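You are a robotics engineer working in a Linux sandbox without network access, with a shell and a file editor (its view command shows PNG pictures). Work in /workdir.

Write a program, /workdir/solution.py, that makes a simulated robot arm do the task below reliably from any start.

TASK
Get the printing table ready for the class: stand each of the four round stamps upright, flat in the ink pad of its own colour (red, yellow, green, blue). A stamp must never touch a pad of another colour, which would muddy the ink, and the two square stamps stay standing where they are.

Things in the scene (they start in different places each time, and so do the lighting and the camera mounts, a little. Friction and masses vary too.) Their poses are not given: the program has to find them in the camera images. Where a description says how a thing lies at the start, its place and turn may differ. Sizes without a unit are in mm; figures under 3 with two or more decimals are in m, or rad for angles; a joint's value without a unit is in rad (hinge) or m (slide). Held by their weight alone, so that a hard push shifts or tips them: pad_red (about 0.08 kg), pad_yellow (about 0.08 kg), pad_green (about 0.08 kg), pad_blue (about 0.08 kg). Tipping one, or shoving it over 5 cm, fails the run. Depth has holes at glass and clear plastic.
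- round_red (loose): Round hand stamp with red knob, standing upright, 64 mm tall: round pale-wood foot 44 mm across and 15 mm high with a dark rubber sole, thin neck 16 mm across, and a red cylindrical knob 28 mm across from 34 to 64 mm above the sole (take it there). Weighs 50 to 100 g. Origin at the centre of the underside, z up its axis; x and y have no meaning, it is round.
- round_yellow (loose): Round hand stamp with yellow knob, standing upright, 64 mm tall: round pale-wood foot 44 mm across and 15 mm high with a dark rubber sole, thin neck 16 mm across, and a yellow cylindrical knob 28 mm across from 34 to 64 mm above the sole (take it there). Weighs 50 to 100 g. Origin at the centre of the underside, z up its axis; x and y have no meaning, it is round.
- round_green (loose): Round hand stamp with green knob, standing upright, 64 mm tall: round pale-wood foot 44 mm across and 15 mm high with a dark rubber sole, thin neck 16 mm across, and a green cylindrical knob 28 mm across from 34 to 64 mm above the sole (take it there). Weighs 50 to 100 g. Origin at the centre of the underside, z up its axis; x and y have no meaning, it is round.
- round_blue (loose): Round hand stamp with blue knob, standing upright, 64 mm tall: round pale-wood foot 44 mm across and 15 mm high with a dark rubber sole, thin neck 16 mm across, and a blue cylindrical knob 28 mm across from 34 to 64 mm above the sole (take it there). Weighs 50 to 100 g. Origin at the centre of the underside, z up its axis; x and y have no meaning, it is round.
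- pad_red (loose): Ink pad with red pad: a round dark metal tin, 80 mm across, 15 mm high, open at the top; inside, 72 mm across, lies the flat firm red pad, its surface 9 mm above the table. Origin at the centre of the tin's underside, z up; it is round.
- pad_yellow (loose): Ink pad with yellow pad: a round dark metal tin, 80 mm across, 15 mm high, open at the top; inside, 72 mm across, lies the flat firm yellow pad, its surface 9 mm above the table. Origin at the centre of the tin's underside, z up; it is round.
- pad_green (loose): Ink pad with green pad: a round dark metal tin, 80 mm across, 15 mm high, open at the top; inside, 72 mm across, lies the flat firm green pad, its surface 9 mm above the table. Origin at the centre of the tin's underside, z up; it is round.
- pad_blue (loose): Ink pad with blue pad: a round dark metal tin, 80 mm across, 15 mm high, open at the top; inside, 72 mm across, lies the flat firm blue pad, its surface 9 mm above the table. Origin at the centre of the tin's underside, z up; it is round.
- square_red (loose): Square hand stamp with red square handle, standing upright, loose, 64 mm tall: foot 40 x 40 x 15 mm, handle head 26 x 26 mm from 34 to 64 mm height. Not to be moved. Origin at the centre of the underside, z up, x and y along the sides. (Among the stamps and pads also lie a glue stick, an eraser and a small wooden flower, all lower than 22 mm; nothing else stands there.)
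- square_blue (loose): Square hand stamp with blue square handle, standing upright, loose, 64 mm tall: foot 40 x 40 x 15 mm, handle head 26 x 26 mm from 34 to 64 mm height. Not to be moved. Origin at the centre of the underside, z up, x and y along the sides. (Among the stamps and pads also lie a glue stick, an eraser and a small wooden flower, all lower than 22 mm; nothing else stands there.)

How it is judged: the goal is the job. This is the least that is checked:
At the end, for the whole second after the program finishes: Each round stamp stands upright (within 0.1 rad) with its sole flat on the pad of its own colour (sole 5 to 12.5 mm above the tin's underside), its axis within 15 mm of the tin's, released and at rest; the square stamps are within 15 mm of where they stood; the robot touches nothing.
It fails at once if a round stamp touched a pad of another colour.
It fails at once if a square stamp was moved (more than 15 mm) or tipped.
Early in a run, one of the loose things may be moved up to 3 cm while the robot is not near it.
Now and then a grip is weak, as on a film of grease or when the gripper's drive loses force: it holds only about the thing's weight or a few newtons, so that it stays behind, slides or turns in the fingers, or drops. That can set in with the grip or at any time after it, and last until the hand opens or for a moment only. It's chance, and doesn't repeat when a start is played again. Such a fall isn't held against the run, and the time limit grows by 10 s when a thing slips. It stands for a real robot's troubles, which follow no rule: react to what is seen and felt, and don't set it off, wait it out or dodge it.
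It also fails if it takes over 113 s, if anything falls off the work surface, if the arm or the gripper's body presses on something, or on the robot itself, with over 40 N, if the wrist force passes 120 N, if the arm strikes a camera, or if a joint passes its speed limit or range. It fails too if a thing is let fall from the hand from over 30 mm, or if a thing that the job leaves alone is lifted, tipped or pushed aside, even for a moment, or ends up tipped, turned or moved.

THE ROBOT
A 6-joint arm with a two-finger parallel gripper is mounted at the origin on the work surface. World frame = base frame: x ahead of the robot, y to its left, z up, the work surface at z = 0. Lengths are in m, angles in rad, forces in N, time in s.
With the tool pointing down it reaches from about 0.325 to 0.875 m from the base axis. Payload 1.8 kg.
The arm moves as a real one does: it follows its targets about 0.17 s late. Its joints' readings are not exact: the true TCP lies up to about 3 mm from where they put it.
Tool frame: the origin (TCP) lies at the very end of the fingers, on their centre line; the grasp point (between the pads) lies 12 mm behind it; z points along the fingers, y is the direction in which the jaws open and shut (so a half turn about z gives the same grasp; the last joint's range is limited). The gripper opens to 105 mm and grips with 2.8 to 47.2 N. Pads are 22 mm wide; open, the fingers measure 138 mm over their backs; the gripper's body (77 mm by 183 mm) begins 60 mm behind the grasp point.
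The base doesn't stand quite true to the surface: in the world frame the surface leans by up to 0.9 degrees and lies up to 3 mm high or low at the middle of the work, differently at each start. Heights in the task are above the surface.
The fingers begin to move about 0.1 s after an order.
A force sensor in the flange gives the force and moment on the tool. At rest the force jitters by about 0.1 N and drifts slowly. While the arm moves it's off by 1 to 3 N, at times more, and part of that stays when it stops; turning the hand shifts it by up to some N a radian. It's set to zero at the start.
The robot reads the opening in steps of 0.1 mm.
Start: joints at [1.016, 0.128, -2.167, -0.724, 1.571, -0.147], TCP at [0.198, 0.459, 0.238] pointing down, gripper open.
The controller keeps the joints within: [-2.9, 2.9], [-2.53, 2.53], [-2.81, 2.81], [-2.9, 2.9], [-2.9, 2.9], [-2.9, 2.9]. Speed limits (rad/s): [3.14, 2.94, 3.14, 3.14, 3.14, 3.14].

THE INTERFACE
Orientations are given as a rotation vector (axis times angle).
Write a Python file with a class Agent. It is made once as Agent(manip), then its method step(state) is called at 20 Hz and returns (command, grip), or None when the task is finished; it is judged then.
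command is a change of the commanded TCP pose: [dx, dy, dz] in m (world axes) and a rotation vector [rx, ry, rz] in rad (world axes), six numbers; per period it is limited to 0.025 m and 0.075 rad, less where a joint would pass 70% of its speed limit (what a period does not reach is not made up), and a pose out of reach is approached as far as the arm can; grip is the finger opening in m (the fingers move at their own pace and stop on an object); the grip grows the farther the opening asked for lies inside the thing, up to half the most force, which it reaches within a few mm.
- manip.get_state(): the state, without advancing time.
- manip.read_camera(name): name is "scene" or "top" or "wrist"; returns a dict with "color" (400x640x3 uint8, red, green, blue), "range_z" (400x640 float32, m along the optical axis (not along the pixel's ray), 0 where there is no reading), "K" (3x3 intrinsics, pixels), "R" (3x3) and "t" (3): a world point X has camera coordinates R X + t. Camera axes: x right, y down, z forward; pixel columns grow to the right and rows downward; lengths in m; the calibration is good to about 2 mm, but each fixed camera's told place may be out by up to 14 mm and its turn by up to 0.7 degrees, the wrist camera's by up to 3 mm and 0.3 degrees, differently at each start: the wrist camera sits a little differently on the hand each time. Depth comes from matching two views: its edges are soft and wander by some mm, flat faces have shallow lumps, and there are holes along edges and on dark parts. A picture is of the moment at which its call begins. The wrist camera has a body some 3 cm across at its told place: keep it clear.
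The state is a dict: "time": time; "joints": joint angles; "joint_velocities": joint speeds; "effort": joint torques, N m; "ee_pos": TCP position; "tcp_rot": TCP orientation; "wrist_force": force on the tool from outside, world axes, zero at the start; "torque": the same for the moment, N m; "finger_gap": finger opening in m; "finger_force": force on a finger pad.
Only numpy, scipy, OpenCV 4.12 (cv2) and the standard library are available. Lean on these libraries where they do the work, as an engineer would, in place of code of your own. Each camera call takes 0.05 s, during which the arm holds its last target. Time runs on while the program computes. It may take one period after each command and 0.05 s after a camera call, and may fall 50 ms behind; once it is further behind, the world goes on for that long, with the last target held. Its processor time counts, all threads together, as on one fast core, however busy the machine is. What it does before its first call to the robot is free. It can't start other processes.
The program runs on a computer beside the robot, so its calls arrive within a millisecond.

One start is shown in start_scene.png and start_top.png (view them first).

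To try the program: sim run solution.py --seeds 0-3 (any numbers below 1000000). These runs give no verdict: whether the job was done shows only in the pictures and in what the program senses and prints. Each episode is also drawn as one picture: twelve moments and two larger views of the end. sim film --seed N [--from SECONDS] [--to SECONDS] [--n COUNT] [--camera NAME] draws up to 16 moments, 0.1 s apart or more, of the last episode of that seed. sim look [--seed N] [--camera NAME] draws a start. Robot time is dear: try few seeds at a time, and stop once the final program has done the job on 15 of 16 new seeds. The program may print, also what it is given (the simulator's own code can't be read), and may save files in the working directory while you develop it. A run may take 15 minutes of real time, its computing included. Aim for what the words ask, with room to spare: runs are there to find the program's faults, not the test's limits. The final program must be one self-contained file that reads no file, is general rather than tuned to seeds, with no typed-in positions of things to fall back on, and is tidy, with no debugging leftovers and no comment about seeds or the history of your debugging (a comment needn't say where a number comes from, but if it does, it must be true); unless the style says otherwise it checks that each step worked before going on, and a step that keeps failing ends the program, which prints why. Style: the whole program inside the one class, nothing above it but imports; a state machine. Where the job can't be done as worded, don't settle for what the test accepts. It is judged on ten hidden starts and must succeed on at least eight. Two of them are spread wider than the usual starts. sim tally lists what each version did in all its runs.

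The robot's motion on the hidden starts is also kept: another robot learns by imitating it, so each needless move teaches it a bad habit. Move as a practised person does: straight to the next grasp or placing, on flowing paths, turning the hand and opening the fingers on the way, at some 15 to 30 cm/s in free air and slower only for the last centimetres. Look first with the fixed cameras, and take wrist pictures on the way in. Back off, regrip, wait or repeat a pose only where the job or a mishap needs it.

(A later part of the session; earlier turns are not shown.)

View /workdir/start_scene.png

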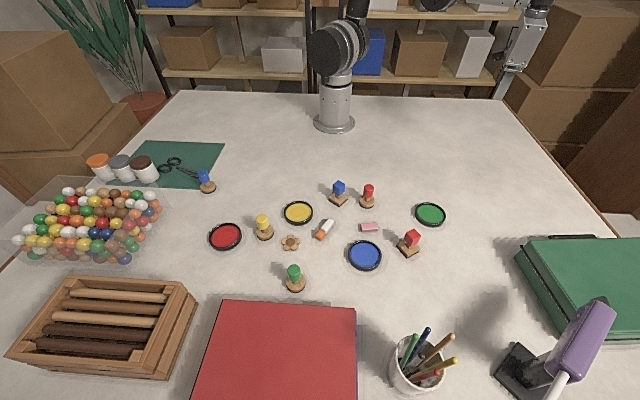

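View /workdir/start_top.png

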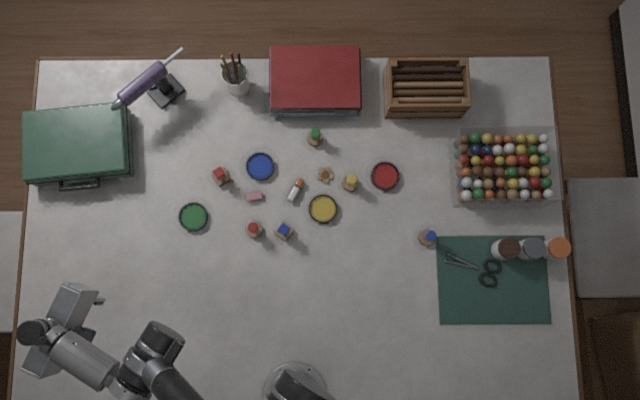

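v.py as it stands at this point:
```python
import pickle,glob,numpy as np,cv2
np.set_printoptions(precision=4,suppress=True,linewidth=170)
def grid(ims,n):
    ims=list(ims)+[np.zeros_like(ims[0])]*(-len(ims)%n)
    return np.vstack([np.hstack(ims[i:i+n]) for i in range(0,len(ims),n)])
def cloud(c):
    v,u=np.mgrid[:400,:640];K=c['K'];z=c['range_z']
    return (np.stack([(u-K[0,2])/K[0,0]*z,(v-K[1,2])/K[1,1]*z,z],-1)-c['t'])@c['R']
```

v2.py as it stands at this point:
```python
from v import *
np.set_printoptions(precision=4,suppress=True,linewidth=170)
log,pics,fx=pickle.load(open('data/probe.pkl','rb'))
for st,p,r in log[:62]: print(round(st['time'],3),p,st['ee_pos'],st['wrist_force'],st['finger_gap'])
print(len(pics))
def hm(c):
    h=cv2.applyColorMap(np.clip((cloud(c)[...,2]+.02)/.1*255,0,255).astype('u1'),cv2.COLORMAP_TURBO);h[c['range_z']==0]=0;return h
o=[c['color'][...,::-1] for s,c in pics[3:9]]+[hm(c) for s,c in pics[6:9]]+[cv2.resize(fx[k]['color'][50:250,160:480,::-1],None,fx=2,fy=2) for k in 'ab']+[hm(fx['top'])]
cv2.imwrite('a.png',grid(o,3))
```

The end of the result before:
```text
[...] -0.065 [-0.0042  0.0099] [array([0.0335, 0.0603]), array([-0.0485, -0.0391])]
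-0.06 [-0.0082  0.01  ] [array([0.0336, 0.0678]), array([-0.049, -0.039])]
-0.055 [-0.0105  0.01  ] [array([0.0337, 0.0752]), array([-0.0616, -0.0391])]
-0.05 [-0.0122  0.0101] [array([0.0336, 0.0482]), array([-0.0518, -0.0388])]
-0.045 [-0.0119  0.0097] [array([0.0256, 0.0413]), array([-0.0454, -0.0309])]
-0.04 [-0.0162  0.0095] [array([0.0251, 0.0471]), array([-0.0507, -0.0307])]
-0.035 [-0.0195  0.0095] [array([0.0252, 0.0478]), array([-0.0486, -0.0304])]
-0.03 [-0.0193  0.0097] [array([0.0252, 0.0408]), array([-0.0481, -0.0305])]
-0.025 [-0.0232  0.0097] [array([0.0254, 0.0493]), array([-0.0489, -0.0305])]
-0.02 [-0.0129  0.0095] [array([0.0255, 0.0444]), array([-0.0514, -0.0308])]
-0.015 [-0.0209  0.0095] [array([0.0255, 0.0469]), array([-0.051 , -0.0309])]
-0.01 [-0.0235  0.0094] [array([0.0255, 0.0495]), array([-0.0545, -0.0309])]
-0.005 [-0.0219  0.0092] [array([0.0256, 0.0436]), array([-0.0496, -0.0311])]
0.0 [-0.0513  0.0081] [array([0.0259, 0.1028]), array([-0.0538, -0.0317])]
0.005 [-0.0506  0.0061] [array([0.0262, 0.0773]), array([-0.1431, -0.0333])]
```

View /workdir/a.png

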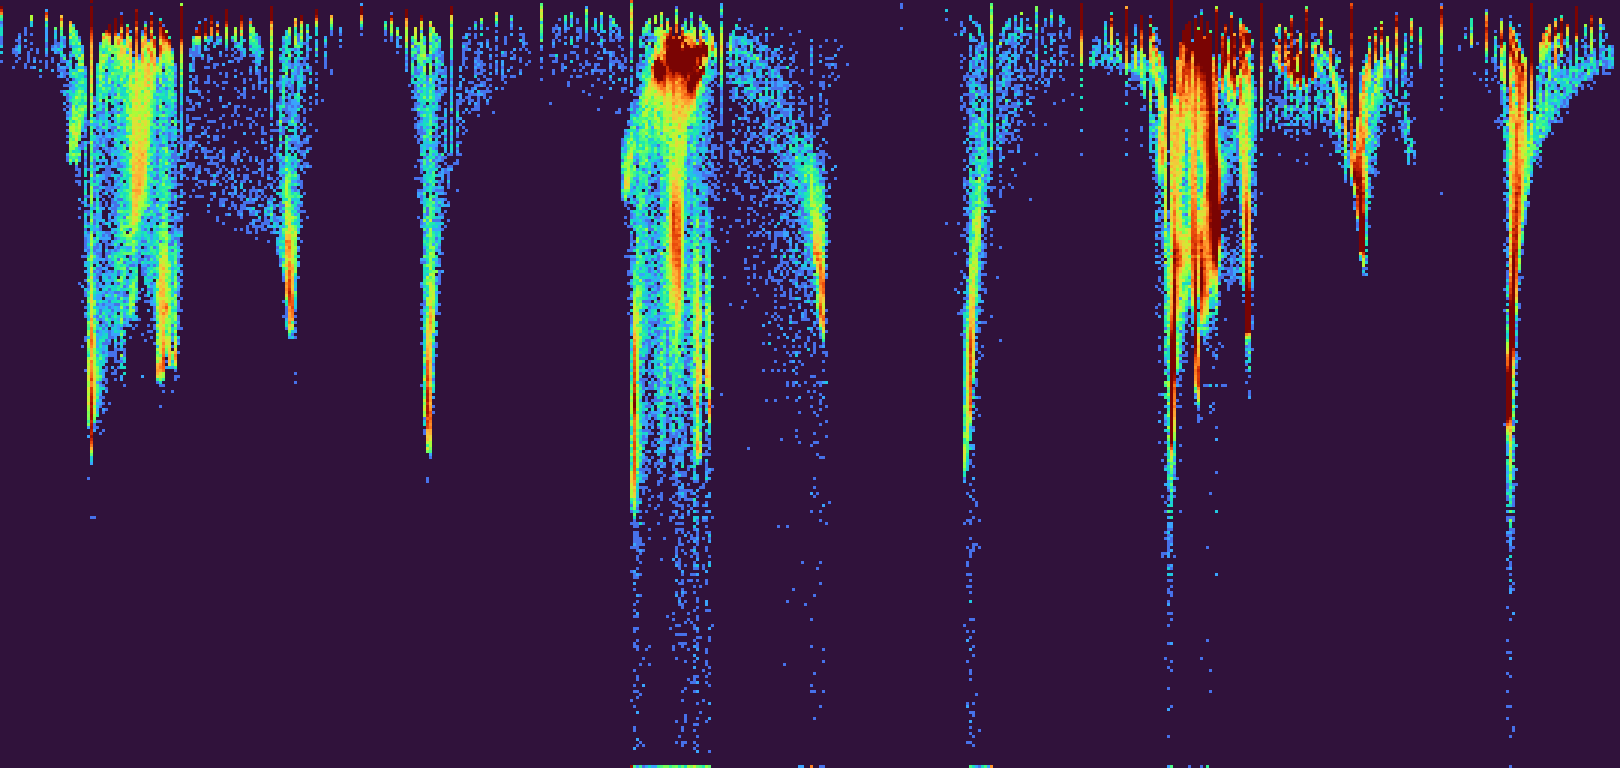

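```bash
cd /workdir; cat > solution.py <<'E'
from itertools import permutations
from types import SimpleNamespace

import cv2
import numpy as np
from scipy.optimize import least_squares
from scipy.spatial import cKDTree
from scipy.spatial.transform import Rotation


class Agent:
    """Stands each round stamp in the ink pad of its colour.

    States:  survey -> choose -> reach -> grip -> carry -> seat -> release -> choose ...
             ... choose -> withdraw -> end.  A lost stamp leads to search, and on to choose.

    The map `at` holds a world point for each (kind, colour): the middle of the knob for the
    kinds "round" and "square", the middle of the inked face for "pad".
    """

    # Colours: OpenCV hue, its tolerance, least saturation.
    INKS = {"red": (0, 5, 65), "yellow": (26, 6, 55), "green": (66, 14, 40), "blue": (113, 10, 45)}
    WOOD = (14, 5, 50)
    SQUARES = ("red", "blue")

    # Things, in m. The parts of a stamp: radius, half side if square, bottom, top.
    FOOT = (0.022, 0.020, 0.0, 0.015)
    NECK = (0.008, 0.008, 0.015, 0.034)
    KNOB = (0.014, 0.013, 0.034, 0.064)
    SOLE = (0.022, 0.020, 0.0, 0.003)
    KNOB_Z = 0.049
    PAD_Z = 0.009
    UP = np.array([0.0, 0.0, 1.0])

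    # Hand and motion.
    OPEN = 0.054
    SHUT = 0.020
    PERIOD = 0.05
    SPEED = 0.25
    ACCEL = 0.9
    MAX_TRIES = 6

    def __init__(self, manip):
        self.manip = manip
        self.state = "survey"
        self.entered = 0.0
        self.sensed = None
        self.pos = self.rot = None      # commanded TCP pose
        self.opening = self.OPEN
        self.move = None
        self.at = {}
        self.axis = {colour: self.UP for colour in self.INKS}
        self.surveyed = {}              # the map as the fixed cameras first gave it
        self.corrections = {}           # first wrist sighting minus surveyed place
        self.shift = np.zeros(3)        # the median of these
        self.bias = {}                  # from each fixed camera's reading to the surveyed map
        self.clutter = None
        self.wrist_offset = None
        self.plane = np.zeros(3)
        self.todo = list(self.INKS)
        self.tries = dict.fromkeys(self.INKS, 0)
        self.colour = None
        self.job = None
        self.held = None                # knob point and stamp axis in the tool frame
        self.rest_force = 0.0
        self.searches = 0
        self.last_seen = None

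    def step(self, state):
        self.sensed = state
        if self.pos is None:
            self.pos, self.rot = self.tcp()
        getattr(self, "do_" + self.state)()
        if self.state == "end":
            return None
        return self.advance(), self.opening

    # ------------------------------------------------------------------ states

    def enter(self, state):
        self.state, self.entered = state, self.now()

    def give_up(self, why):
        print("Stopping:", why)
        self.enter("end")

    def do_survey(self):
        if self.survey():
            self.do_choose()
        elif self.now() > 5.0:
            self.give_up("the fixed cameras do not show four pads and six stamps")

    def do_choose(self):
        """Set off for the next stamp, or lift the hand away when none is left."""
        if not self.todo:
            self.start_move(np.r_[self.pos[:2], max(self.pos[2], 0.13)], self.rot)
            return self.enter("withdraw")
        if self.colour not in self.todo:
            self.colour = min(permutations(self.todo), key=self.tour_length)[0]
        self.tries[self.colour] += 1
        if self.tries[self.colour] > self.MAX_TRIES:
            return self.give_up(f"the {self.colour} stamp is not placed after {self.MAX_TRIES} tries")
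        self.job = self.plan_job()
        if self.job is None:
            others = [c for c in self.todo if self.tries[c] < self.tries[self.colour]]
            if not others:
                return self.give_up(f"there is no room to grasp the {self.colour} stamp")
            self.colour = others[0]
            return self.enter("choose")
        looks = [(0.19, "wrist"), (0.11, "wrist")]
        if not self.corrections:
            looks.insert(0, (0.30, "top"))
        self.start_move(self.grasp_point(self.job.grasp), self.job.grasp, drop=0.045, looks=looks)
        self.enter("reach")

    def do_reach(self):
        """Fly to the knob; go down round it only after the wrist camera has found it."""
        move, job = self.move, self.job
        view = self.look_on_the_way()
        if view is not None and self.locate(view, within=0.05):
            if self.axis[self.colour] @ job.axis < np.cos(0.25):
                return self.mishap("has turned")
            if self.axis[self.colour][2] == 1.0:
                if self.clearance(self.grasp_point(job.grasp), job.grasp, self.obstacles()) < 0.006:
                    job.grasp = (self.plan_job() or job).grasp
            self.retarget(self.grasp_point(job.grasp), job.grasp)
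        if move.waited > 0.5 and not move.cleared:
            self.mishap("is not where it was")
        elif self.touching(10.0):
            self.mishap("could not be reached: the fingers met something")
        elif move.done and (self.lag() < 0.005 or move.waited > 0.6):
            self.opening = self.SHUT
            self.enter("grip")
            self.look("scene")

    def do_grip(self):
        """Wait until the fingers hold something as wide as the knob."""
        if self.sensed["finger_gap"] < 0.032 and self.holding() and self.sensed["finger_force"] > 8.0:
            self.start_carry()
        elif self.now() - self.entered > 0.9:
            if self.sensed["finger_gap"] < 0.034 and self.holding():
                self.start_carry()
            else:
                self.mishap("was missed")

    def start_carry(self):
        pos, rot = self.tcp()
        knob = rot.inv().apply(self.at["round", self.colour] - pos) * [1, 0, 1]
        self.held = knob, rot.inv().apply(self.axis[self.colour])
        job = self.job
        job.place = self.plan_place(self.pos, self.rot, self.held, job.spot, job.ends)[1]
        self.start_move(self.place_point(job.place, self.held, job.spot), job.place, drop=0.018,
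                        looks=[(0.13, "wrist"), (0.06, "wrist")], loaded=True)
        self.enter("carry")

    def do_carry(self):
        """Carry the stamp over, watching the pad and how the stamp sits in the fingers."""
        move, job = self.move, self.job
        if not self.holding():
            return self.mishap("slipped out of the fingers")
        view = self.look_on_the_way()
        if view is not None:
            self.check_hold(view)
            if self.clearance(self.place_point(job.place, self.held, job.spot),
                              job.place, self.obstacles()) < 0.004:
                job.place = self.plan_place(self.pos, self.rot, self.held, job.spot, job.ends)[1]
            self.retarget(self.place_point(job.place, self.held, job.spot), job.place)
        if move.done or self.touching(5.0):
            self.enter("seat")
            self.do_seat()

    def do_seat(self):
        """Ease down until the sole is felt to bear."""
        sunk = self.move.goal[2] - self.sensed["ee_pos"][2]
        if not self.holding():
            self.mishap("slipped out of the fingers")
        elif self.touching(2.5) or sunk > 0.005 or self.now() - self.entered > 1.5:
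            self.move = None
            self.opening = self.OPEN
            self.enter("release")
            self.look("top")
            self.look("scene")
        else:
            self.move.wanted[2] -= 0.0005

    def do_release(self):
        """Once the fingers are open, see how the stamp stands."""
        if self.sensed["finger_gap"] > self.OPEN - 0.008:
            self.at["round", self.colour] = self.pos + self.rot.apply(self.held[0])
            self.held = None
            if not self.locate(self.look("wrist"), within=0.03):
                self.mishap("is not where it was set down")
            elif self.in_pad() or (self.job.spot is not None and self.axis[self.colour][2] == 1.0):
                self.go_on()
            else:
                self.mishap("does not stand in its pad yet")
        elif self.now() - self.entered > 3.0:
            self.give_up("the fingers do not open")

    def go_on(self):
        if self.in_pad():
            print(f"The {self.colour} stamp stands in its pad.")
            self.todo.remove(self.colour)
        self.do_choose()

    def mishap(self, what):
        """Open, get the fingers above the stamps, and search."""
        print(f"The {self.colour} stamp {what}.")
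        if self.held is not None:
            self.at["round", self.colour] = np.r_[self.sensed["ee_pos"][:2], self.KNOB_Z]
        self.held = self.last_seen = None
        self.searches = 0
        self.opening = self.OPEN
        self.start_move(np.r_[self.pos[:2], max(self.pos[2], 0.11)], self.rot)
        self.enter("search")

    def do_search(self):
        """Find the stamp with the wrist camera, and see that it has come to rest."""
        if not self.move.done or self.move.waited < 0.15:
            return
        key = "round", self.colour
        if self.last_seen is not None and self.now() - self.last_seen[0] < 0.3:
            return
        if self.now() - self.entered > 25.0:
            return self.give_up(f"the {self.colour} stamp does not come to rest")
        if self.locate(self.look("wrist"), within=0.3):
            self.searches = 0
            still = self.last_seen is not None and self.apart(self.at[key], self.last_seen[1]) < 0.0015
            calm = self.last_seen[2] + 1 if still else 0
            self.last_seen = self.now(), self.at[key], calm
            if calm >= (1 if self.axis[self.colour][2] == 1.0 else 2):
                self.go_on()
            return
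        self.searches += 1
        if self.searches > 4:
            return self.give_up(f"the {self.colour} stamp cannot be found")
        strays = [point for name in self.bias for point in self.strays(self.look(name))]
        strays.sort(key=lambda point: self.apart(point, self.at[key]))
        guess = strays[(self.searches - 1) // 2 % len(strays)] if strays else self.at[key]
        bearing = np.arctan2(guess[1], guess[0])
        radius = np.clip(np.hypot(*guess[:2]) - 0.03, 0.36, 0.75)
        above = np.array([radius * np.cos(bearing), radius * np.sin(bearing), 0.12 + 0.03 * self.searches])
        self.start_move(above, Rotation.from_euler("xz", [np.pi, bearing]))

    def do_withdraw(self):
        """With the hand clear, check that every pad still has its knob above it."""
        if not self.move.done:
            return
        missing = list(self.INKS)
        for name in ("scene", "top", "wrist"):
            if missing:
                view = self.picture(name)
                missing = [c for c in missing if not self.knob_over_pad(view, c)]
        if missing:
            self.colour = missing[0]
            self.tries[self.colour] += 1
            if self.tries[self.colour] > self.MAX_TRIES:
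                return self.give_up(f"the last check does not show the {self.colour} stamp in its pad")
            self.todo.append(self.colour)
            return self.mishap("is no longer seen in its pad")
        print("All four round stamps stand in their pads.")
        self.enter("end")

    # ------------------------------------------------------------------ senses

    def now(self):
        return self.manip.get_state()["time"]

    def tcp(self):
        state = self.manip.get_state()
        return np.array(state["ee_pos"]), Rotation.from_rotvec(state["tcp_rot"])

    def lag(self):
        return np.linalg.norm(self.sensed["ee_pos"] - self.pos)

    def holding(self):
        return self.sensed["finger_gap"] > self.SHUT + 0.003

    def touching(self, force):
        """Whether the upward force has grown by `force` during the final descent."""
        upward = self.sensed["wrist_force"][2]
        if self.move.s <= self.move.gate:
            self.rest_force += 0.25 * (upward - self.rest_force)
            return False
        return upward - self.rest_force > force

    def in_pad(self):
        knob, pad = self.at["round", self.colour], self.at["pad", self.colour]
        return (self.axis[self.colour][2] == 1.0 and self.apart(knob, pad) < 0.010
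                and abs(knob[2] - self.KNOB_Z - pad[2]) < 0.005)

    @staticmethod
    def apart(a, b):
        """Horizontal distance."""
        return np.linalg.norm(a[..., :2] - b[..., :2], axis=-1)

    @staticmethod
    def level(plane, points):
        """World z of the table under the points."""
        return points[..., 0] * plane[0] + points[..., 1] * plane[1] + plane[2]

    # ------------------------------------------------------------------ pictures

    def picture(self, name):
        """A camera frame with its world points, table plane and white-balanced colours."""
        pos, rot = self.tcp()
        frame = self.manip.read_camera(name)
        K, R, depth = frame["K"], frame["R"], frame["range_z"]
        eye, unproject = -R.T @ frame["t"], R.T @ np.linalg.inv(K)
        rows, cols = (np.arange(n, dtype=np.float32) for n in depth.shape)
        scaled = cv2.merge([depth * cols, depth * rows[:, None], depth])
        if name == "wrist":
            if self.wrist_offset is None:
                near = scaled[(depth > 0) & (depth < 0.18)][::3] @ unproject.T + eye
                self.wrist_offset = self.jaw_centre(rot.inv().apply(near - pos))
            eye = eye - rot.apply([0, self.wrist_offset, 0])
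        points = cv2.transform(scaled, np.c_[unproject, eye])

        sample, shade = points[::6, ::6], frame["color"][::6, ::6]
        table = (np.abs(sample[..., 2]) < 0.04) & (np.hypot(sample[..., 0], sample[..., 1]) < 0.85)
        sample, shade = sample[table], shade[table]
        plane, white = self.plane, np.ones(3)
        if len(sample) > 100:
            design = np.c_[sample[:, :2], np.ones(len(sample))]
            error = np.abs(sample[:, 2] - np.median(sample[:, 2]))
            for _ in range(5):
                keep = error <= 2 * np.median(error)
                plane = np.linalg.lstsq(design[keep], sample[keep, 2], rcond=None)[0]
                error = np.abs(sample[:, 2] - design @ plane)
            white = np.median(shade[keep], axis=0) + 1
        rgb = cv2.transform(frame["color"], np.diag(np.clip(white.mean() / white, 0.85, 1.18)))
        offset = self.bias[name] + self.shift if name in self.bias else np.zeros(3)
        return SimpleNamespace(
            name=name, eye=eye, project=K @ R, unproject=unproject, points=points, valid=depth > 0,
            plane=plane, height=points[..., 2] - self.level(plane.astype(np.float32), points),
            rgb=rgb, hsv=cv2.cvtColor(rgb, cv2.COLOR_RGB2HSV), focal=K[0, 0], depth=depth,
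            offset=offset, pos=pos, rot=rot)

    @staticmethod
    def jaw_centre(points):
        """Tool y at which the wrist camera sees the middle between the fingers."""
        y = points[(np.abs(points[:, 2] + 0.025) < 0.012) & (np.abs(points[:, 0]) < 0.008), 1]
        if min((y > 0).sum(), (y < 0).sum()) < 20:
            return 0.0
        return np.clip((np.percentile(y[y > 0], 20) + np.percentile(y[y < 0], 80)) / 2, -0.004, 0.004)

    @staticmethod
    def colour_mask(view, spec):
        hue, spread, saturation = spec
        mask = cv2.inRange(view.hsv, (max(hue - spread, 0), saturation, 30), (hue + spread, 255, 255))
        if hue < spread:
            mask |= cv2.inRange(view.hsv, (180 + hue - spread, saturation, 30), (180, 255, 255))
        return cv2.morphologyEx(mask, cv2.MORPH_OPEN, np.ones((3, 3), np.uint8))

    @staticmethod
    def patches(view, mask):
        """The connected patches of a mask that are between a fingertip and a tin in size."""
        for outline in cv2.findContours(mask, cv2.RETR_EXTERNAL, cv2.CHAIN_APPROX_NONE)[0]:
            if len(outline) < 14:
                continue
            x, y, w, h = cv2.boundingRect(outline)
            box = np.s_[y:y + h, x:x + w]
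            inside = cv2.drawContours(np.zeros((h, w), np.uint8), [outline], 0, 1, -1, offset=(-x, -y))
            inside = (inside & mask[box] > 0) & view.valid[box]
            if inside.sum() < 15:
                continue
            area = inside.sum() * (view.depth[box][inside].mean() / view.focal) ** 2
            if 1.5e-4 < area < 8e-3:
                thin = 1 + inside.sum() // 500
                yield SimpleNamespace(outline=outline[:, 0], box=box, area=area,
                                      heights=view.height[box][inside][::thin],
                                      points=view.points[box][inside][::thin])

    def on_level(self, view, pixels, height):
        """Where the rays of these pixels pass a given height above the table."""
        rays = np.c_[pixels, np.ones(len(pixels))] @ view.unproject.T
        normal = np.r_[-view.plane[:2], 1.0]
        return view.eye + rays * ((view.plane[2] + height - view.eye @ normal) / (rays @ normal))[:, None]

    @staticmethod
    def silhouette(view, base, part, yaw):
        """Outline in the picture of a part of an upright stamp: square at `yaw`, round if None."""
        if yaw is None:
            radius, angles = part[0], np.arange(20) * np.pi / 10
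        else:
            radius, angles = part[1] * np.sqrt(2), yaw + np.arange(4) * np.pi / 2
        ring = base - view.eye + radius * np.stack([np.cos(angles), np.sin(angles), 0 * angles], 1)
        pixels = np.vstack([ring + (0, 0, part[2]), ring + (0, 0, part[3])]) @ view.project.T
        return cv2.convexHull((pixels[:, :2] / pixels[:, 2:]).astype(np.float32))[:, 0]

    @staticmethod
    def centroid(outline):
        moments = cv2.moments(outline)
        return np.array([moments["m10"], moments["m01"]], np.float32) / max(moments["m00"], 1e-6)

    def detect(self, view, colour):
        """The pads and the upright knobs of one colour in a picture, best first."""
        mask = self.colour_mask(view, self.INKS[colour])
        patches = []
        for patch in self.patches(view, mask):
            if np.mean(patch.heights < 0.02) > 0.2 and np.mean(patch.heights > 0.045) > 0.04:
                for side in (view.height[patch.box] < 0.03, view.height[patch.box] >= 0.03):
                    part = np.zeros_like(mask)
                    part[patch.box] = mask[patch.box] * side
                    patches += self.patches(view, part)
            else:
                patches.append(patch)
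        pads, knobs = [], []
        for patch in patches:
            top = np.percentile(patch.heights, 80)
            if top < 0.025:
                pads.append(self.fit_pad(view, patch))
            elif 0.048 < top < 0.085 and patch.area < 2.2e-3:
                knobs.append(self.fit_knob(view, patch))
        return [sorted(filter(None, found), key=lambda f: -f.score) for found in (pads, knobs)]

    def fit_pad(self, view, patch):
        """A circle of the pad's size, scored by the share of its edge that shows."""
        edge = self.on_level(view, patch.outline, 0.012)[:, :2]
        centre, radius = cv2.minEnclosingCircle((edge * 1000).astype(np.float32))
        centre, radius = np.array(centre) / 1000, radius / 1000
        if not 0.029 < radius < 0.045:
            return None
        for tolerance in (0.006, 0.004, 0.003, 0.0025):
            on = edge[np.abs(self.apart(edge, centre) - radius) < tolerance]
            if len(on) < 15:
                return None
            fit = np.linalg.lstsq(np.c_[2 * on, np.ones(len(on))], (on ** 2).sum(1), rcond=None)[0]
            centre, radius = fit[:2], np.sqrt(fit[2] + fit[:2] @ fit[:2])
        share = np.mean(np.histogram(np.arctan2(*(on - centre).T), 24, (-np.pi, np.pi))[0] > 0)
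        if share < 0.5 or not 0.030 < radius < 0.039:
            return None
        return SimpleNamespace(point=np.r_[centre, self.level(view.plane, centre) + self.PAD_Z], score=share)

    def fit_knob(self, view, patch):
        """The knob of a stamp standing on the table, scored by how well its outline fits."""
        hull = cv2.convexHull(patch.outline.astype(np.float32))[:, 0]
        middle = self.centroid(hull)
        hull = hull - middle
        hull += 0.4 * hull / np.linalg.norm(hull, axis=1, keepdims=True)
        point = self.on_level(view, [middle], self.KNOB_Z)[0]
        overlaps = []
        for yaw in [None, *np.arange(9) * np.pi / 18]:
            model = self.silhouette(view, point - self.KNOB_Z * self.UP, self.KNOB, yaw)
            shared = cv2.intersectConvexConvex(hull, model - self.centroid(model))[0]
            overlaps.append(shared / (cv2.contourArea(hull) + cv2.contourArea(model) - shared))
        rows, cols = patch.box
        around = np.s_[max(rows.start - 3, 0):rows.stop + 3, max(cols.start - 3, 0):cols.stop + 3]
        hidden = ((view.height[around] > 0.085) & view.valid[around]).sum() > 3
        cut = (patch.outline.min() == 0 or rows.stop == view.depth.shape[0]
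               or cols.stop == view.depth.shape[1])
        if hidden or cut or max(overlaps) < 0.55:
            return None
        return SimpleNamespace(point=point, score=max(overlaps), roundness=overlaps[0] - max(overlaps[1:]))

    def roundness(self, view, knob):
        """How much better a drawn round stamp explains a distant picture than a square one."""
        base = knob - self.KNOB_Z * self.UP
        extent = np.vstack([self.silhouette(view, base, p, None) for p in (self.FOOT, self.KNOB)])
        low, high = np.int32(extent.min(0)) - 4, np.int32(extent.max(0)) + 6
        size = tuple(high - low)
        seen = cv2.getRectSubPix(view.rgb, size, tuple((low + high - 1) / 2)).reshape(-1, 3).astype(float)
        seen -= 0.75 * seen.mean(1, keepdims=True)      # shadows count for less than hues

        def misfit(yaw):
            labels = np.zeros((size[1] * 4, size[0] * 4), np.uint8)
            above_sole = (*self.FOOT[:2], self.SOLE[3], self.FOOT[3])
            for label, part in ((1, self.SOLE), (2, above_sole), (2, self.NECK), (3, self.KNOB)):
                outline = (self.silhouette(view, base, part, yaw) - low) * 4 + 1.5
                cv2.fillConvexPoly(labels, np.int32(outline * 16), label, shift=4)
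            layers = cv2.resize(np.float32(labels[..., None] == [1, 2, 3]), size, interpolation=cv2.INTER_AREA)
            layers = cv2.GaussianBlur(layers, (0, 0), 0.7)
            # The gradients take up small errors of position.
            design = np.dstack([layers, *np.gradient(layers, axis=(0, 1)), np.ones(size[::-1])])
            design = design.reshape(len(seen), -1)
            return np.sum((seen - design @ np.linalg.lstsq(design, seen, rcond=None)[0]) ** 2)

        return np.log(min(map(misfit, np.arange(9) * np.pi / 18)) / misfit(None))

    def fit_stamp(self, view, knob, axis=None):
        """Knob point and axis of the round stamp near `knob`, in any attitude, from wrist depth."""
        clouds = []
        for spec, reach in ((self.INKS[self.colour], 0.035), (self.WOOD, 0.065)):
            mask = cv2.erode(self.colour_mask(view, spec), np.ones((7, 7), np.uint8))[::2, ::2] > 0
            lowest = 0.011 if spec is self.WOOD else 0.017
            points = view.points[::2, ::2][mask & view.valid[::2, ::2] & (view.height[::2, ::2] > lowest)]
            points = points[np.linalg.norm(points - knob, axis=1) < reach]
            for key, other in self.at.items():
                if key[0] != "pad" and key != ("round", self.colour):
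                    points = points[(self.apart(points, other) > 0.028) | (points[:, 2] > other[2] + 0.02)]
            clouds.append(points[::1 + len(points) // 100].astype(float))
        if len(clouds[0]) < 20:
            return None
        if axis is None:
            axis = self.UP
            raised = clouds[1][clouds[1][:, 2] - self.level(view.plane, clouds[1]) > 0.024]
            if len(raised) > 5 and knob[2] - self.level(view.plane, knob) < 0.04:
                axis = clouds[0].mean(0) - raised.mean(0)
        frame = self.turn_between(self.UP, axis).as_matrix()

        def pose(x):
            direction = frame @ (x[3] * 30, x[4] * 30, 1.0)
            return knob + x[:3], direction / np.linalg.norm(direction)

        def distance(points, part, centre, direction):
            along = (points - centre) @ direction
            radial = np.linalg.norm(points - centre - along[:, None] * direction, axis=1) - part[0]
            axial = np.abs(along + self.KNOB_Z - (part[2] + part[3]) / 2) - (part[3] - part[2]) / 2
            return np.where((radial > 0) & (axial > 0), np.hypot(radial, axial), np.maximum(radial, axial))

        def errors(x):
            guess = pose(x)
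            wood = np.minimum(distance(clouds[1], self.FOOT, *guess), distance(clouds[1], self.NECK, *guess))
            return np.concatenate([distance(clouds[0], self.KNOB, *guess), wood]) * 1000

        fit = least_squares(errors, np.zeros(5), loss="soft_l1", x_scale=0.005, ftol=1e-3, max_nfev=25)
        return pose(fit.x) if np.percentile(np.abs(fit.fun), 70) < 1.6 else None

    # ------------------------------------------------------------------ the map

    def survey(self):
        """Build the map from the two fixed cameras; False if something is missing."""
        views = top, scene = self.picture("top"), self.picture("scene")
        found = {(v.name, c): self.detect(v, c) for v in views for c in self.INKS}
        gaps = [found["scene", c][0][0].point - found["top", c][0][0].point
                for c in self.INKS if found["scene", c][0] and found["top", c][0]]
        if len(gaps) < 2:
            return False
        half = np.median(gaps, axis=0) * [0.5, 0.5, 0]
        bias = {"top": half, "scene": -half}
        raised = np.dstack([top.points[..., :2] + half[:2], cv2.medianBlur(top.height, 3)])[top.valid]
        raised = raised[(raised[:, 2] > 0.012) & (raised[:, 2] < 0.22)]
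        tall = raised[raised[:, 2] > 0.03]
        at = {}
        for colour in self.INKS:
            pads = [(f.score, f.point + bias[v.name]) for v in views for f in found[v.name, colour][0]]
            stamps = []
            for view in views:
                for knob in found[view.name, colour][1]:
                    point = knob.point + bias[view.name]
                    crowd = np.sum(np.abs(self.apart(tall, point) - 0.038) < 0.006)
                    if crowd > 110 or not 0.27 < np.hypot(*point[:2]) < 0.9:
                        continue
                    same = next((s for s in stamps if self.apart(s.point, point) < 0.025), None)
                    if same is None:
                        stamps.append(same := SimpleNamespace(point=point, score=0.0, roundness=0.0))
                    same.point = (same.point + point) / 2
                    same.score += knob.score
                    if colour in self.SQUARES:
                        same.roundness += self.roundness(view, knob.point)
            kinds = ("round", "square") if colour in self.SQUARES else ("round",)
            if not pads or len(stamps) < len(kinds):
                return False
            at["pad", colour] = np.r_[max(pads, key=lambda p: p[0])[1][:2], self.PAD_Z]
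            stamps = sorted(stamps, key=lambda s: -s.score)[:len(kinds)]
            for kind, stamp in zip(kinds, sorted(stamps, key=lambda s: -s.roundness)):
                at[kind, colour] = np.r_[stamp.point[:2], self.KNOB_Z]
        self.at, self.surveyed, self.bias = at, dict(at), bias

        # All else that stands on the table. Wide holes in the depth are taken for clear boxes.
        holes = cv2.erode(np.uint8(~top.valid), np.ones((5, 5), np.uint8))
        clear = self.on_level(top, np.argwhere(holes)[:, ::-1], 0.04) + half
        points = np.vstack([raised, clear * [1, 1, 0] + [0, 0, 0.08]])
        points = points[(cKDTree([p[:2] for p in at.values()]).query(points[:, :2])[0] > 0.046)
                        & (self.apart(points, self.pos) > 0.12)]
        cells = np.round(points[:, :2] / 0.01) @ [1000, 1]
        order = np.lexsort((-points[:, 2], cells))
        _, first, count = np.unique(cells[order], return_index=True, return_counts=True)
        self.clutter = points[order[first[count >= 5]]]
        return True

    def look(self, name):
        """Take a picture and bring the map up to date with what it plainly shows."""
        view = self.picture(name)
        close = name == "wrist"
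        if close:
            self.plane = view.plane
        for colour in self.INKS:
            pads, knobs = self.detect(view, colour)
            for pad in pads[:1]:
                if close or pad.score > 0.8:
                    self.note(view, ("pad", colour), pad.point)
            keys = [("square", colour)] if colour in self.SQUARES else []
            busy = colour == self.colour and self.state != "reach"
            if colour in self.todo and not busy and self.axis[colour][2] == 1.0:
                keys.append(("round", colour))
            for knob in knobs:
                point = knob.point + view.offset
                key = min((k for k in self.at if k[0] != "pad" and k[1] == colour),
                          key=lambda k: self.apart(self.at[k], point))
                if key not in keys or knob.score < (0.88 if close else 0.75):
                    continue
                shape = "round" if knob.roundness > 0 else "square"
                if close and shape != key[0] and abs(knob.roundness) > 0.025:
                    if len(keys) < 2 or self.apart(self.at[key], point) > 0.06:
                        continue
                    if not any(k in self.corrections for k in keys):
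                        for table in (self.at, self.surveyed):
                            table[keys[0]], table[keys[1]] = table[keys[1]], table[keys[0]]
                    key = shape, colour
                if close or not busy:
                    self.note(view, key, knob.point)
        if close and self.corrections:
            shift = np.median(list(self.corrections.values()), axis=0) * [1, 1, 0]
            for key in self.at.keys() - self.corrections.keys():
                self.at[key] = self.at[key] + shift - self.shift
            self.shift = shift
        return view

    def note(self, view, key, point):
        """Enter a sighting. The fixed cameras only count where a thing has clearly moved."""
        point = point + view.offset
        moved = self.apart(point, self.at[key])
        if moved > 0.06:
            return
        if view.name == "wrist":
            self.at[key] = point
            self.corrections.setdefault(key, point - self.surveyed[key])
        elif moved > 0.012:
            self.at[key] = np.r_[point[:2], self.at[key][2]]
            self.surveyed[key] = self.at[key] - self.shift

    def strays(self, view):
        """Raised patches of the current colour that are neither a square stamp nor clutter."""
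        lowest = 0.017 if view.name == "wrist" else 0.021
        mask = self.colour_mask(view, self.INKS[self.colour]) * (view.height > lowest)
        square = self.at.get(("square", self.colour))
        tall = self.clutter[self.clutter[:, 2] > 0.035] + self.shift
        for patch in self.patches(view, mask):
            point, top = np.median(patch.points, axis=0) + view.offset, np.median(patch.heights)
            if square is not None and self.apart(point, square) < 0.026 and top > 0.04:
                continue
            if patch.area < 2.2e-3 and top < 0.09 and not np.any(self.apart(tall, point) < 0.018):
                yield point

    def locate(self, view, within):
        """Measure the free-standing current stamp in a wrist picture; False if it doesn't show."""
        key = "round", self.colour
        for point in sorted(self.strays(view), key=lambda p: self.apart(p, self.at[key])):
            if self.apart(point, self.at[key]) > within:
                break
            outlined = [k for k in self.detect(view, self.colour)[1]
                        if self.apart(k.point, point) < 0.02 and k.score > 0.88]
            if self.colour in self.SQUARES and outlined and outlined[0].roundness < -0.025:
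                continue
            pose = self.fit_stamp(view, point - 0.012 * self.UP)
            if pose is None:
                continue
            knob, axis = pose
            if axis[2] > np.cos(0.12):
                axis = self.UP
                if outlined and abs(outlined[0].point[2] - knob[2]) < 0.003:
                    knob = outlined[0].point
            self.at[key], self.axis[self.colour] = knob, axis
            self.corrections.setdefault(key, self.shift)
            return True
        return False

    def check_hold(self, view):
        """If the stamp has slid or turned in the fingers, allow for that in the placing."""
        pose = self.fit_stamp(view, view.pos + view.rot.apply(self.held[0]), view.rot.apply(self.held[1]))
        if pose is None:
            return
        knob, axis = view.rot.inv().apply([pose[0] - view.pos, pose[1]])
        if axis @ self.held[1] < np.cos(0.12):
            self.job.place = self.job.place * self.turn_between(axis, self.held[1])
            self.held = knob, axis
        elif np.linalg.norm(knob - self.held[0]) > 0.003:
            self.held = knob, self.held[1]

    def knob_over_pad(self, view, colour):
        mask = (self.colour_mask(view, self.INKS[colour]) > 0) & (np.abs(view.height - 0.068) < 0.016)
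        return np.sum(self.apart(view.points[mask] + view.offset, self.at["pad", colour]) < 0.025) > 12

    # ------------------------------------------------------------------ planning

    def tour_length(self, order):
        stops = np.array([self.pos] + [self.at[kind, c] for c in order for kind in ("round", "pad")])
        return self.apart(stops[1:], stops[:-1]).sum()

    def obstacles(self):
        """Points on all things but the current stamp, with z as height above the table."""
        angles = np.arange(16) * np.pi / 8
        ring = np.c_[np.cos(angles), np.sin(angles), np.zeros(16)]
        clutter = self.clutter + self.shift
        points = [clutter, clutter[clutter[:, 2] > 0.05] * [1, 1, 0.5]]
        for (kind, colour), point in self.at.items():
            ground = point * [1, 1, 0]
            if kind == "pad":
                rings = [(0.040, 0.015), (0.02, self.PAD_Z)]
            elif kind == "square":
                rings = [(0.028, 0.015), (0.0185, 0.04), (0.0185, 0.064)]
            elif colour == self.colour:
                rings = []
            elif self.axis[colour][2] < 0.7:
                ground = ground - 0.02 * self.axis[colour] * [1, 1, 0]
                rings = [(0.036, 0.02), (0.03, 0.045)]
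            else:
                rings = [(0.022, 0.015), (0.014, 0.04), (0.014, 0.064 if colour in self.todo else 0.073)]
            points += [ground + radius * ring + height * self.UP for radius, height in rings]
        return np.vstack(points)

    def clearance(self, pos, rot, obstacles):
        """Least distance from the open hand to the obstacles; negative if it meets the table."""
        finger = self.OPEN / 2 + 0.008
        # Boxes in the tool frame: two fingers, body, camera, bracket, wrist.
        centres = np.array([[0, finger, -0.036], [0, -finger, -0.036], [0, 0, -0.112],
                            [0.08, 0.009, -0.154], [-0.06, 0, -0.135], [0, 0, -0.205]])
        halves = np.array([[0.011, 0.0085, 0.036], [0.011, 0.0085, 0.036], [0.039, 0.092, 0.042],
                           [0.022, 0.022, 0.022], [0.025, 0.03, 0.035], [0.045, 0.045, 0.055]])
        matrix = rot.as_matrix()
        pos = pos - self.level(self.plane, pos) * self.UP
        lowest = pos[2] + centres @ matrix[2] - halves @ np.abs(matrix[2])
        if lowest.min() < 0.002 or lowest[2:].min() < 0.015:
            return -1.0
        near = obstacles[self.apart(obstacles, pos - 0.12 * matrix[:, 2]) < 0.28 - 0.14 * matrix[2, 2] ** 2]
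        outside = np.maximum(np.abs(((near - pos) @ matrix)[:, None] - centres) - halves, 0)
        return np.sqrt((outside ** 2).sum(2).min(initial=1.0))

    @staticmethod
    def reachable(pos, rot):
        """Whether the arm takes these poses well inside its joint ranges, its wrist well up."""
        matrix = rot.as_matrix().reshape(-1, 3, 3)
        x, y, z = (pos - 0.2162 * matrix[:, :, 2]).T
        out = np.sqrt(np.maximum(x * x + y * y - 0.0731 ** 2, 1e-6))
        q1 = np.arctan2(y, x) - np.arctan2(0.0731, out)
        local = Rotation.from_rotvec(np.outer(-q1, [0, 0, 1])).as_matrix() @ matrix
        q5 = np.arccos(np.clip(-local[:, 1, 2], -1, 1))
        q6 = np.arctan2(-local[:, 1, 0], -local[:, 1, 1])
        pitch = np.arctan2(-local[:, 2, 2], local[:, 0, 2])
        out, up = out - 0.2037 * np.sin(pitch), z - 0.2037 * np.cos(pitch) - 0.277
        upper, fore = 0.3937, 0.3212
        bend = np.arccos(np.clip((out ** 2 + up ** 2 - upper ** 2 - fore ** 2) / (2 * upper * fore), -1, 1))
        q2 = np.arctan2(out, up) - np.arctan2(fore * np.sin(bend), upper + fore * np.cos(bend))
        return bool(np.all((bend > 0.2) & (bend < 2.79) & (np.abs(q2) < 2.4) & (np.abs(pitch - q2 - bend) < 2.6)
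                           & (np.sin(q5) > 0.4) & (np.abs(q6) < 2.3) & (up + 0.277 > 0.13)))

    def pose_cost(self, start, start_rot, pos, rot, obstacles):
        """Cost of going to a hand pose: the turn, and the want of room. 100 or more if unfit."""
        turn = (rot * start_rot.inv()).as_rotvec()
        share = np.array([0.25, 0.5, 0.75, 1.0, 1.0])[:, None]
        way = start + share * (pos - start)
        way[:4, 2] = 0.12
        way[:3, :2] *= np.maximum(1, 0.4 / np.hypot(*way[:3, :2].T))[:, None]
        room = self.clearance(pos, rot, obstacles)
        cost = np.linalg.norm(turn) + 200 * max(0.016 - max(room, 0), 0) + 100 * (room < 0.003)
        return cost + 200 * (not self.reachable(way, Rotation.from_rotvec(share * turn) * start_rot))

    def best_pose(self, start, start_rot, poses, obstacles):
        """The cheapest of the (position, rotation) pairs, as (cost, rotation)."""
        best = np.inf, None
        turns = [(rot * start_rot.inv()).magnitude() for _, rot in poses]
        for index in np.argsort(turns):
            if turns[index] >= best[0]:
                break
            cost = self.pose_cost(start, start_rot, *poses[index], obstacles)
            if cost < best[0]:
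                best = cost, poses[index][1]
        return best

    @staticmethod
    def turn_between(a, b):
        return Rotation.align_vectors([b], [a])[0]

    def spun(self, rot):
        """A rotation turned about the vertical in steps of 15 degrees."""
        return Rotation.from_rotvec(np.outer(np.arange(24) * np.pi / 12, self.UP)) * rot

    def grasp_point(self, rot):
        depth = 0.015 if self.axis[self.colour][2] > 0.7 else 0.003 - 0.005 * rot.apply(self.UP)[2] ** 3
        return self.at["round", self.colour] + depth * rot.apply(self.UP)

    def place_point(self, rot, held, spot):
        """TCP position that rests the held stamp on its pad, or on the table at `spot`."""
        knob, axis = rot.apply(np.array(held))
        if spot is None:
            return self.at["pad", self.colour] + self.KNOB_Z * self.UP - knob
        lean = np.hypot(*axis[:2])
        height = max(self.KNOB_Z * axis[2] + self.FOOT[0] * lean, 0.016)
        return np.r_[spot, self.level(self.plane, spot) + height] - knob

    def plan_place(self, pos, rot, held, spot, ends):
        """Best hand rotation for setting down: upright, or with the stamp's axis along one of `ends`."""
        axis = rot.apply(held[1])
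        if ends is None:
            options = self.spun(self.turn_between(axis, self.UP) * rot)
        else:
            options = [Rotation.from_rotvec((end - np.arctan2(axis[1], axis[0])) * self.UP) * rot for end in ends]
        return self.best_pose(pos, rot, [(self.place_point(r, held, spot), r) for r in options], self.obstacles())

    def plan_job(self):
        """Choose the grasp, and where the stamp goes. None if no grasp fits.

        A fallen stamp is taken with the hand leaning towards its knob and set up with the hand
        leaning the other way: in its pad if there is room, else on a free spot. If the hand
        can't lean where it lies, it is first laid on the free spot, crosswise to the arm.
        """
        obstacles = self.obstacles()
        knob, axis = self.at["round", self.colour], self.axis[self.colour]
        if axis[2] > 0.9:
            options = self.spun(self.turn_between(self.rot.apply(self.UP), -self.UP) * self.rot)
            options = self.turn_between(self.UP, axis) * options
            cost, grasp = self.best_pose(self.pos, self.rot, [(self.grasp_point(r), r) for r in options], obstacles)
            return SimpleNamespace(grasp=grasp, axis=axis, spot=None, ends=None) if cost < 100 else None

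        grasps = []
        for lean in (-0.3, 0.0, 0.3, 0.6, 0.75, 0.9, 1.0):
            for flip in (0.0, np.pi):
                rot = Rotation.from_euler("zxyz"[1:], [np.pi, lean, np.arctan2(axis[1], axis[0])])
                rot = rot * Rotation.from_rotvec(flip * self.UP)
                pos = self.grasp_point(rot)
                cost = self.pose_cost(self.pos, self.rot, pos, rot, obstacles)
                if cost < 100:
                    grasps.append((cost, pos, rot, rot.inv().apply([knob - pos, axis]), lean))
        free = self.free_spot(knob, obstacles)
        crosswise = np.arctan2(free[1], free[0]) + np.array([-1.4, 1.4])
        for spot, ends in ((None, None), (free, None), (free, crosswise)):
            plans = [(cost + self.plan_place(pos, rot, held, spot, ends)[0], rot)
                     for cost, pos, rot, held, lean in grasps
                     if ends is not None or np.arccos(axis[2]) - lean < 1.05]
            cost, grasp = min(plans, key=lambda plan: plan[0], default=(np.inf, None))
            if cost < 100:
                return SimpleNamespace(grasp=grasp, axis=axis, spot=spot, ends=ends)
        return None

    def free_spot(self, near, obstacles):
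        """A place in easy reach with much room about it."""
        radius, bearing = np.meshgrid(np.linspace(0.44, 0.6, 5), np.linspace(-1.0, 1.0, 31))
        spots = np.c_[(radius * np.cos(bearing)).ravel(), (radius * np.sin(bearing)).ravel()]
        room = cKDTree(obstacles[:, :2]).query(spots)[0]
        headroom = cKDTree(obstacles[obstacles[:, 2] > 0.03, :2]).query(spots)[0]
        return spots[np.argmax(2 * np.minimum(room, 0.1) + np.minimum(headroom, 0.2) - 0.1 * self.apart(spots, near))]

    def plan_route(self, goal, loaded):
        """Ground track and travel height. A loaded hand bows round other pads and stamps."""
        share = np.linspace(0, 1, 41)[:, None]
        chord = (goal - self.pos)[:2]
        obstacles = self.obstacles()
        obstacles = obstacles[self.apart(obstacles, (goal + self.pos) / 2) < np.linalg.norm(chord) / 2 + 0.13]
        avoid = np.array([p for (kind, c), p in self.at.items() if kind == "square" or c != self.colour])
        routes = []
        for bow in np.linspace(-0.3, 0.3, 13) if loaded else [0.0]:
            track = self.pos[:2] + share * chord + 4 * bow * share * (1 - share) * [-chord[1], chord[0]]
            radii = np.hypot(*track.T)
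            track *= np.maximum(1, min(0.36, radii[0], radii[-1]) / radii)[:, None]
            gap = cKDTree(track).query(obstacles[:, :2])[0]
            under = obstacles[gap < (0.036 if loaded else 0.06), 2].max(initial=0.022)
            height = max(under + (0.056 if loaded else 0.035), 0.092 if loaded else 0.115,
                         obstacles[gap < 0.12, 2].max(initial=0) - 0.04)
            length = self.apart(track[1:], track[:-1]).sum()
            exposed = np.clip((0.08 - self.apart(track[:, None], avoid)) / 0.04, 0, 1).sum(1).mean()
            routes.append((length * (1 + 1.5 * exposed) + 2 * height, track, height))
        return min(routes, key=lambda route: route[0])[1:]

    # ------------------------------------------------------------------ motion

    def start_move(self, goal, rot, drop=0.0, looks=(), loaded=False):
        """Lay out one flowing move: up, across with the hand's turn, and straight down by `drop`.

        `looks` lists pictures to take as (distance still to go, camera). A move with looks does
        not pass its gate, the start of the last straight descent, until `retarget` clears it.
        """
        track, height = self.plan_route(goal, loaded)
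        along = np.r_[0, np.cumsum(self.apart(track[1:], track[:-1]) + 1e-9)]
        span, start, gate_z = along[-1], self.pos[2], goal[2] + drop
        turn = (rot * self.rot.inv()).as_rotvec()
        if max(rot.apply(self.UP)[2], self.rot.apply(self.UP)[2]) > -0.95 or min(start, goal[2]) < 0.02:
            height, rise_z = max(height, 0.16), 0.12
            gate_z = max(gate_z, 0.11)
        elif span < 0.012 and np.linalg.norm(turn) < 0.1:
            height = rise_z = max(start, gate_z)
        else:
            rise_z = start + (max(0.02, height - start - 0.05) if loaded else 0.038)
        height = max(height, gate_z)
        corner = min(0.05, span / 2)
        t = np.linspace(0, 1, 25)[1:, None]

        def curve(a, b, c):
            return (1 - t) ** 2 * np.array(a) + 2 * t * (1 - t) * np.array(b) + t ** 2 * np.array(c)

        def line(a, b):
            return (1 - t) * np.array(a) + t * np.array(b)

        # The profile, as (distance along the track, z).
        first = (0, start if start >= height else np.clip(rise_z, start, height))
        excess = max(start - height, 0)
        second = (corner, height + excess * (1 - corner / span))
        third = (span - corner, height + excess * corner / span)
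        profile = np.vstack([[(0, start)], line((0, start), first), curve(first, (0, height + excess), second),
                             line(second, third), curve(third, (span, height), (span, gate_z)),
                             line((span, gate_z), (span, goal[2]))])
        path = np.c_[np.interp(profile[:, 0], along, track[:, 0]),
                     np.interp(profile[:, 0], along, track[:, 1]), profile[:, 1]]
        steps = np.linalg.norm(np.diff(path, axis=0), axis=1) + 1e-7
        risen, gate = len(t), 4 * len(t)
        run = np.r_[0, np.cumsum(steps)]
        turned = np.clip((run - run[risen]) / (run[gate] - run[risen]), 0, 1)
        turned = turned ** 2 * (3 - 2 * turned)
        # Progress counts a radian of turn as 0.2 m, which bounds the turning speed too.
        s = np.r_[0, np.cumsum(np.hypot(steps, 0.2 * np.linalg.norm(turn) * np.diff(turned)))]

        even = np.linspace(0, s[-1], max(int(s[-1] / 0.004), 3))
        points = np.stack([np.interp(even, s, axis) for axis in path.T], 1)
        bend = np.linalg.norm(np.gradient(np.gradient(points, even, axis=0), even, axis=0), axis=1)
        limit = np.minimum(self.SPEED ** 2, 1.2 / (bend + 1e-6))
        if drop:
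            limit[even > s[-1] - 0.01] = (0.05 if loaded else 0.08) ** 2
        braking = 2 * self.ACCEL * even
        limit = np.sqrt(np.minimum.accumulate((limit + braking)[::-1])[::-1] - braking)
        extra = gate_z - goal[2] - drop
        self.move = SimpleNamespace(
            knots=s, path=path, turned=turned, turn=turn, start_rot=self.rot, end_rot=rot, goal=goal,
            even=even, limit=limit, gate=s[gate], cleared=not looks, looks=[(d + extra, n) for d, n in looks],
            s=0.0, speed=0.0, wanted=np.zeros(6), offset=np.zeros(6), time=None, waited=0.0, done=False)

    def look_on_the_way(self):
        """Take the picture that is due, if any. Returns it if it is the wrist camera's."""
        move, name = self.move, None
        while move.looks and move.knots[-1] - move.s <= move.looks[0][0]:
            name = move.looks.pop(0)[1]
        if name is None and not move.cleared and move.waited > 0.1:
            name = "wrist"
        view = self.look(name) if name else None
        return view if name == "wrist" else None

    def retarget(self, goal, rot):
        """Bend the running move towards a freshly measured goal, and let it go down."""
        move = self.move
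        move.goal, move.cleared = goal, True
        move.wanted = np.r_[goal - move.path[-1], (rot * move.end_rot.inv()).as_rotvec()]

    @staticmethod
    def capped(change, shift, turn):
        """A pose change scaled down to at most this shift and this turn."""
        return change / max(1, np.linalg.norm(change[:3]) / shift, np.linalg.norm(change[3:]) / turn)

    def advance(self):
        """The command for this period of the running move."""
        move = self.move
        if move is None:
            return np.zeros(6)
        now = self.now()
        dt = self.PERIOD if move.time is None else np.clip(now - move.time, self.PERIOD, 2 * self.PERIOD)
        move.time = now
        move.offset += self.capped(0.5 * (move.wanted - move.offset), 0.006, 0.04)
        pending = move.wanted - move.offset
        aimed = np.linalg.norm(pending[:3]) < 0.004 and np.linalg.norm(pending[3:]) < 0.06
        stop = move.knots[-1] if move.s > move.gate or (move.cleared and aimed) else move.gate
        move.speed = min(move.speed + self.ACCEL * dt, np.sqrt(2 * self.ACCEL * (stop - move.s)),
                         np.interp(move.s + move.speed * dt / 2, move.even, move.limit))
        move.waited = move.waited + dt if move.s >= stop else 0.0
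        move.s = min(move.s + move.speed * dt, stop)

        pos = np.array([np.interp(move.s, move.knots, axis) for axis in move.path.T]) + move.offset[:3]
        rot = Rotation.from_rotvec(np.interp(move.s, move.knots, move.turned) * move.turn) * move.start_rot
        rot = Rotation.from_rotvec(move.offset[3:]) * rot
        command = self.capped(np.r_[pos - self.pos, (rot * self.rot.inv()).as_rotvec()], 0.022, 0.07)
        self.pos, self.rot = self.pos + command[:3], Rotation.from_rotvec(command[3:]) * self.rot
        move.done = move.s >= move.knots[-1]
        return command
E
sed -i 's/"zxyz"\[1:\]/"xyz"/' solution.py
cat > t.py <<'E'
from v import *
import time,sys
from solution import Agent
from scipy.spatial.transform import Rotation as Ro
class M:
    def __init__(s,d): s.d=d
    def get_state(s): return s.d['st']
    def read_camera(s,n): return s.d[n]
if __name__=='__main__':
  ims=[]
  for f in sorted(glob.glob('data/s_*')):
    d=pickle.load(open(f,'rb'));a=Agent(M(d));a.pos,a.rot=a.tcp()
    r0=a.roundness;L=[]
    def r(v,k): x=r0(v,k);L.append((v.name[0],round(float(k[1]),2),round(float(x),2)));return x
    a.roundness=r
    t=time.process_time();ok=a.survey();print(ok,round(time.process_time()-t,3),a.bias.get('top'),len(a.clutter) if ok else 0,L)
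    im=cv2.resize(d['top']['color'][...,::-1],None,fx=2,fy=2);v=a.picture('top')
    def px(p): q=v.project@(p-a.bias['top']+[0,0,a.level(v.plane,p)]-v.eye);return tuple(int(x) for x in 2*q[:2]/q[2])
    if ok:
      for k,p in a.at.items(): cv2.putText(im,k[0][0]+k[1][0],px(p),0,.6,(255,255,255),2)
      for p in a.clutter: cv2.circle(im,px(p),1,(255,0,255) if p[2]>.03 else (255,255,0),-1)
    ims.append(im[180:620,300:980])
  cv2.imwrite('a.png',grid(ims,3))
  log,pics,fx=pickle.load(open('data/probe.pkl','rb'))
  m=M(dict(fx,st=log[0][0]));a=Agent(m);t=time.process_time();a.step(log[0][0]);print(time.process_time()-t,a.colour)
  print(np.mean([a.reachable(s['ee_pos'],Ro.from_rotvec(s['tcp_rot'])) for s,_,_ in log]))
  for s,c in pics:
    m.d.update(st=s,wrist=c);t=time.process_time();v=a.look('wrist');print('t',round(time.process_time()-t,3),v.plane,a.shift,a.wrist_offset)
    for col in a.INKS:
        p,k=a.detect(v,col);a.colour=col
        for x in p: print('   pad',col,x.point,round(x.score,2))
        for x in k: t=time.process_time();print('   knob',col,x.point,round(x.score,3),round(x.roundness,3),a.fit_stamp(v,x.point+.003),round(time.process_time()-t,3))
E
python3 t.py
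```

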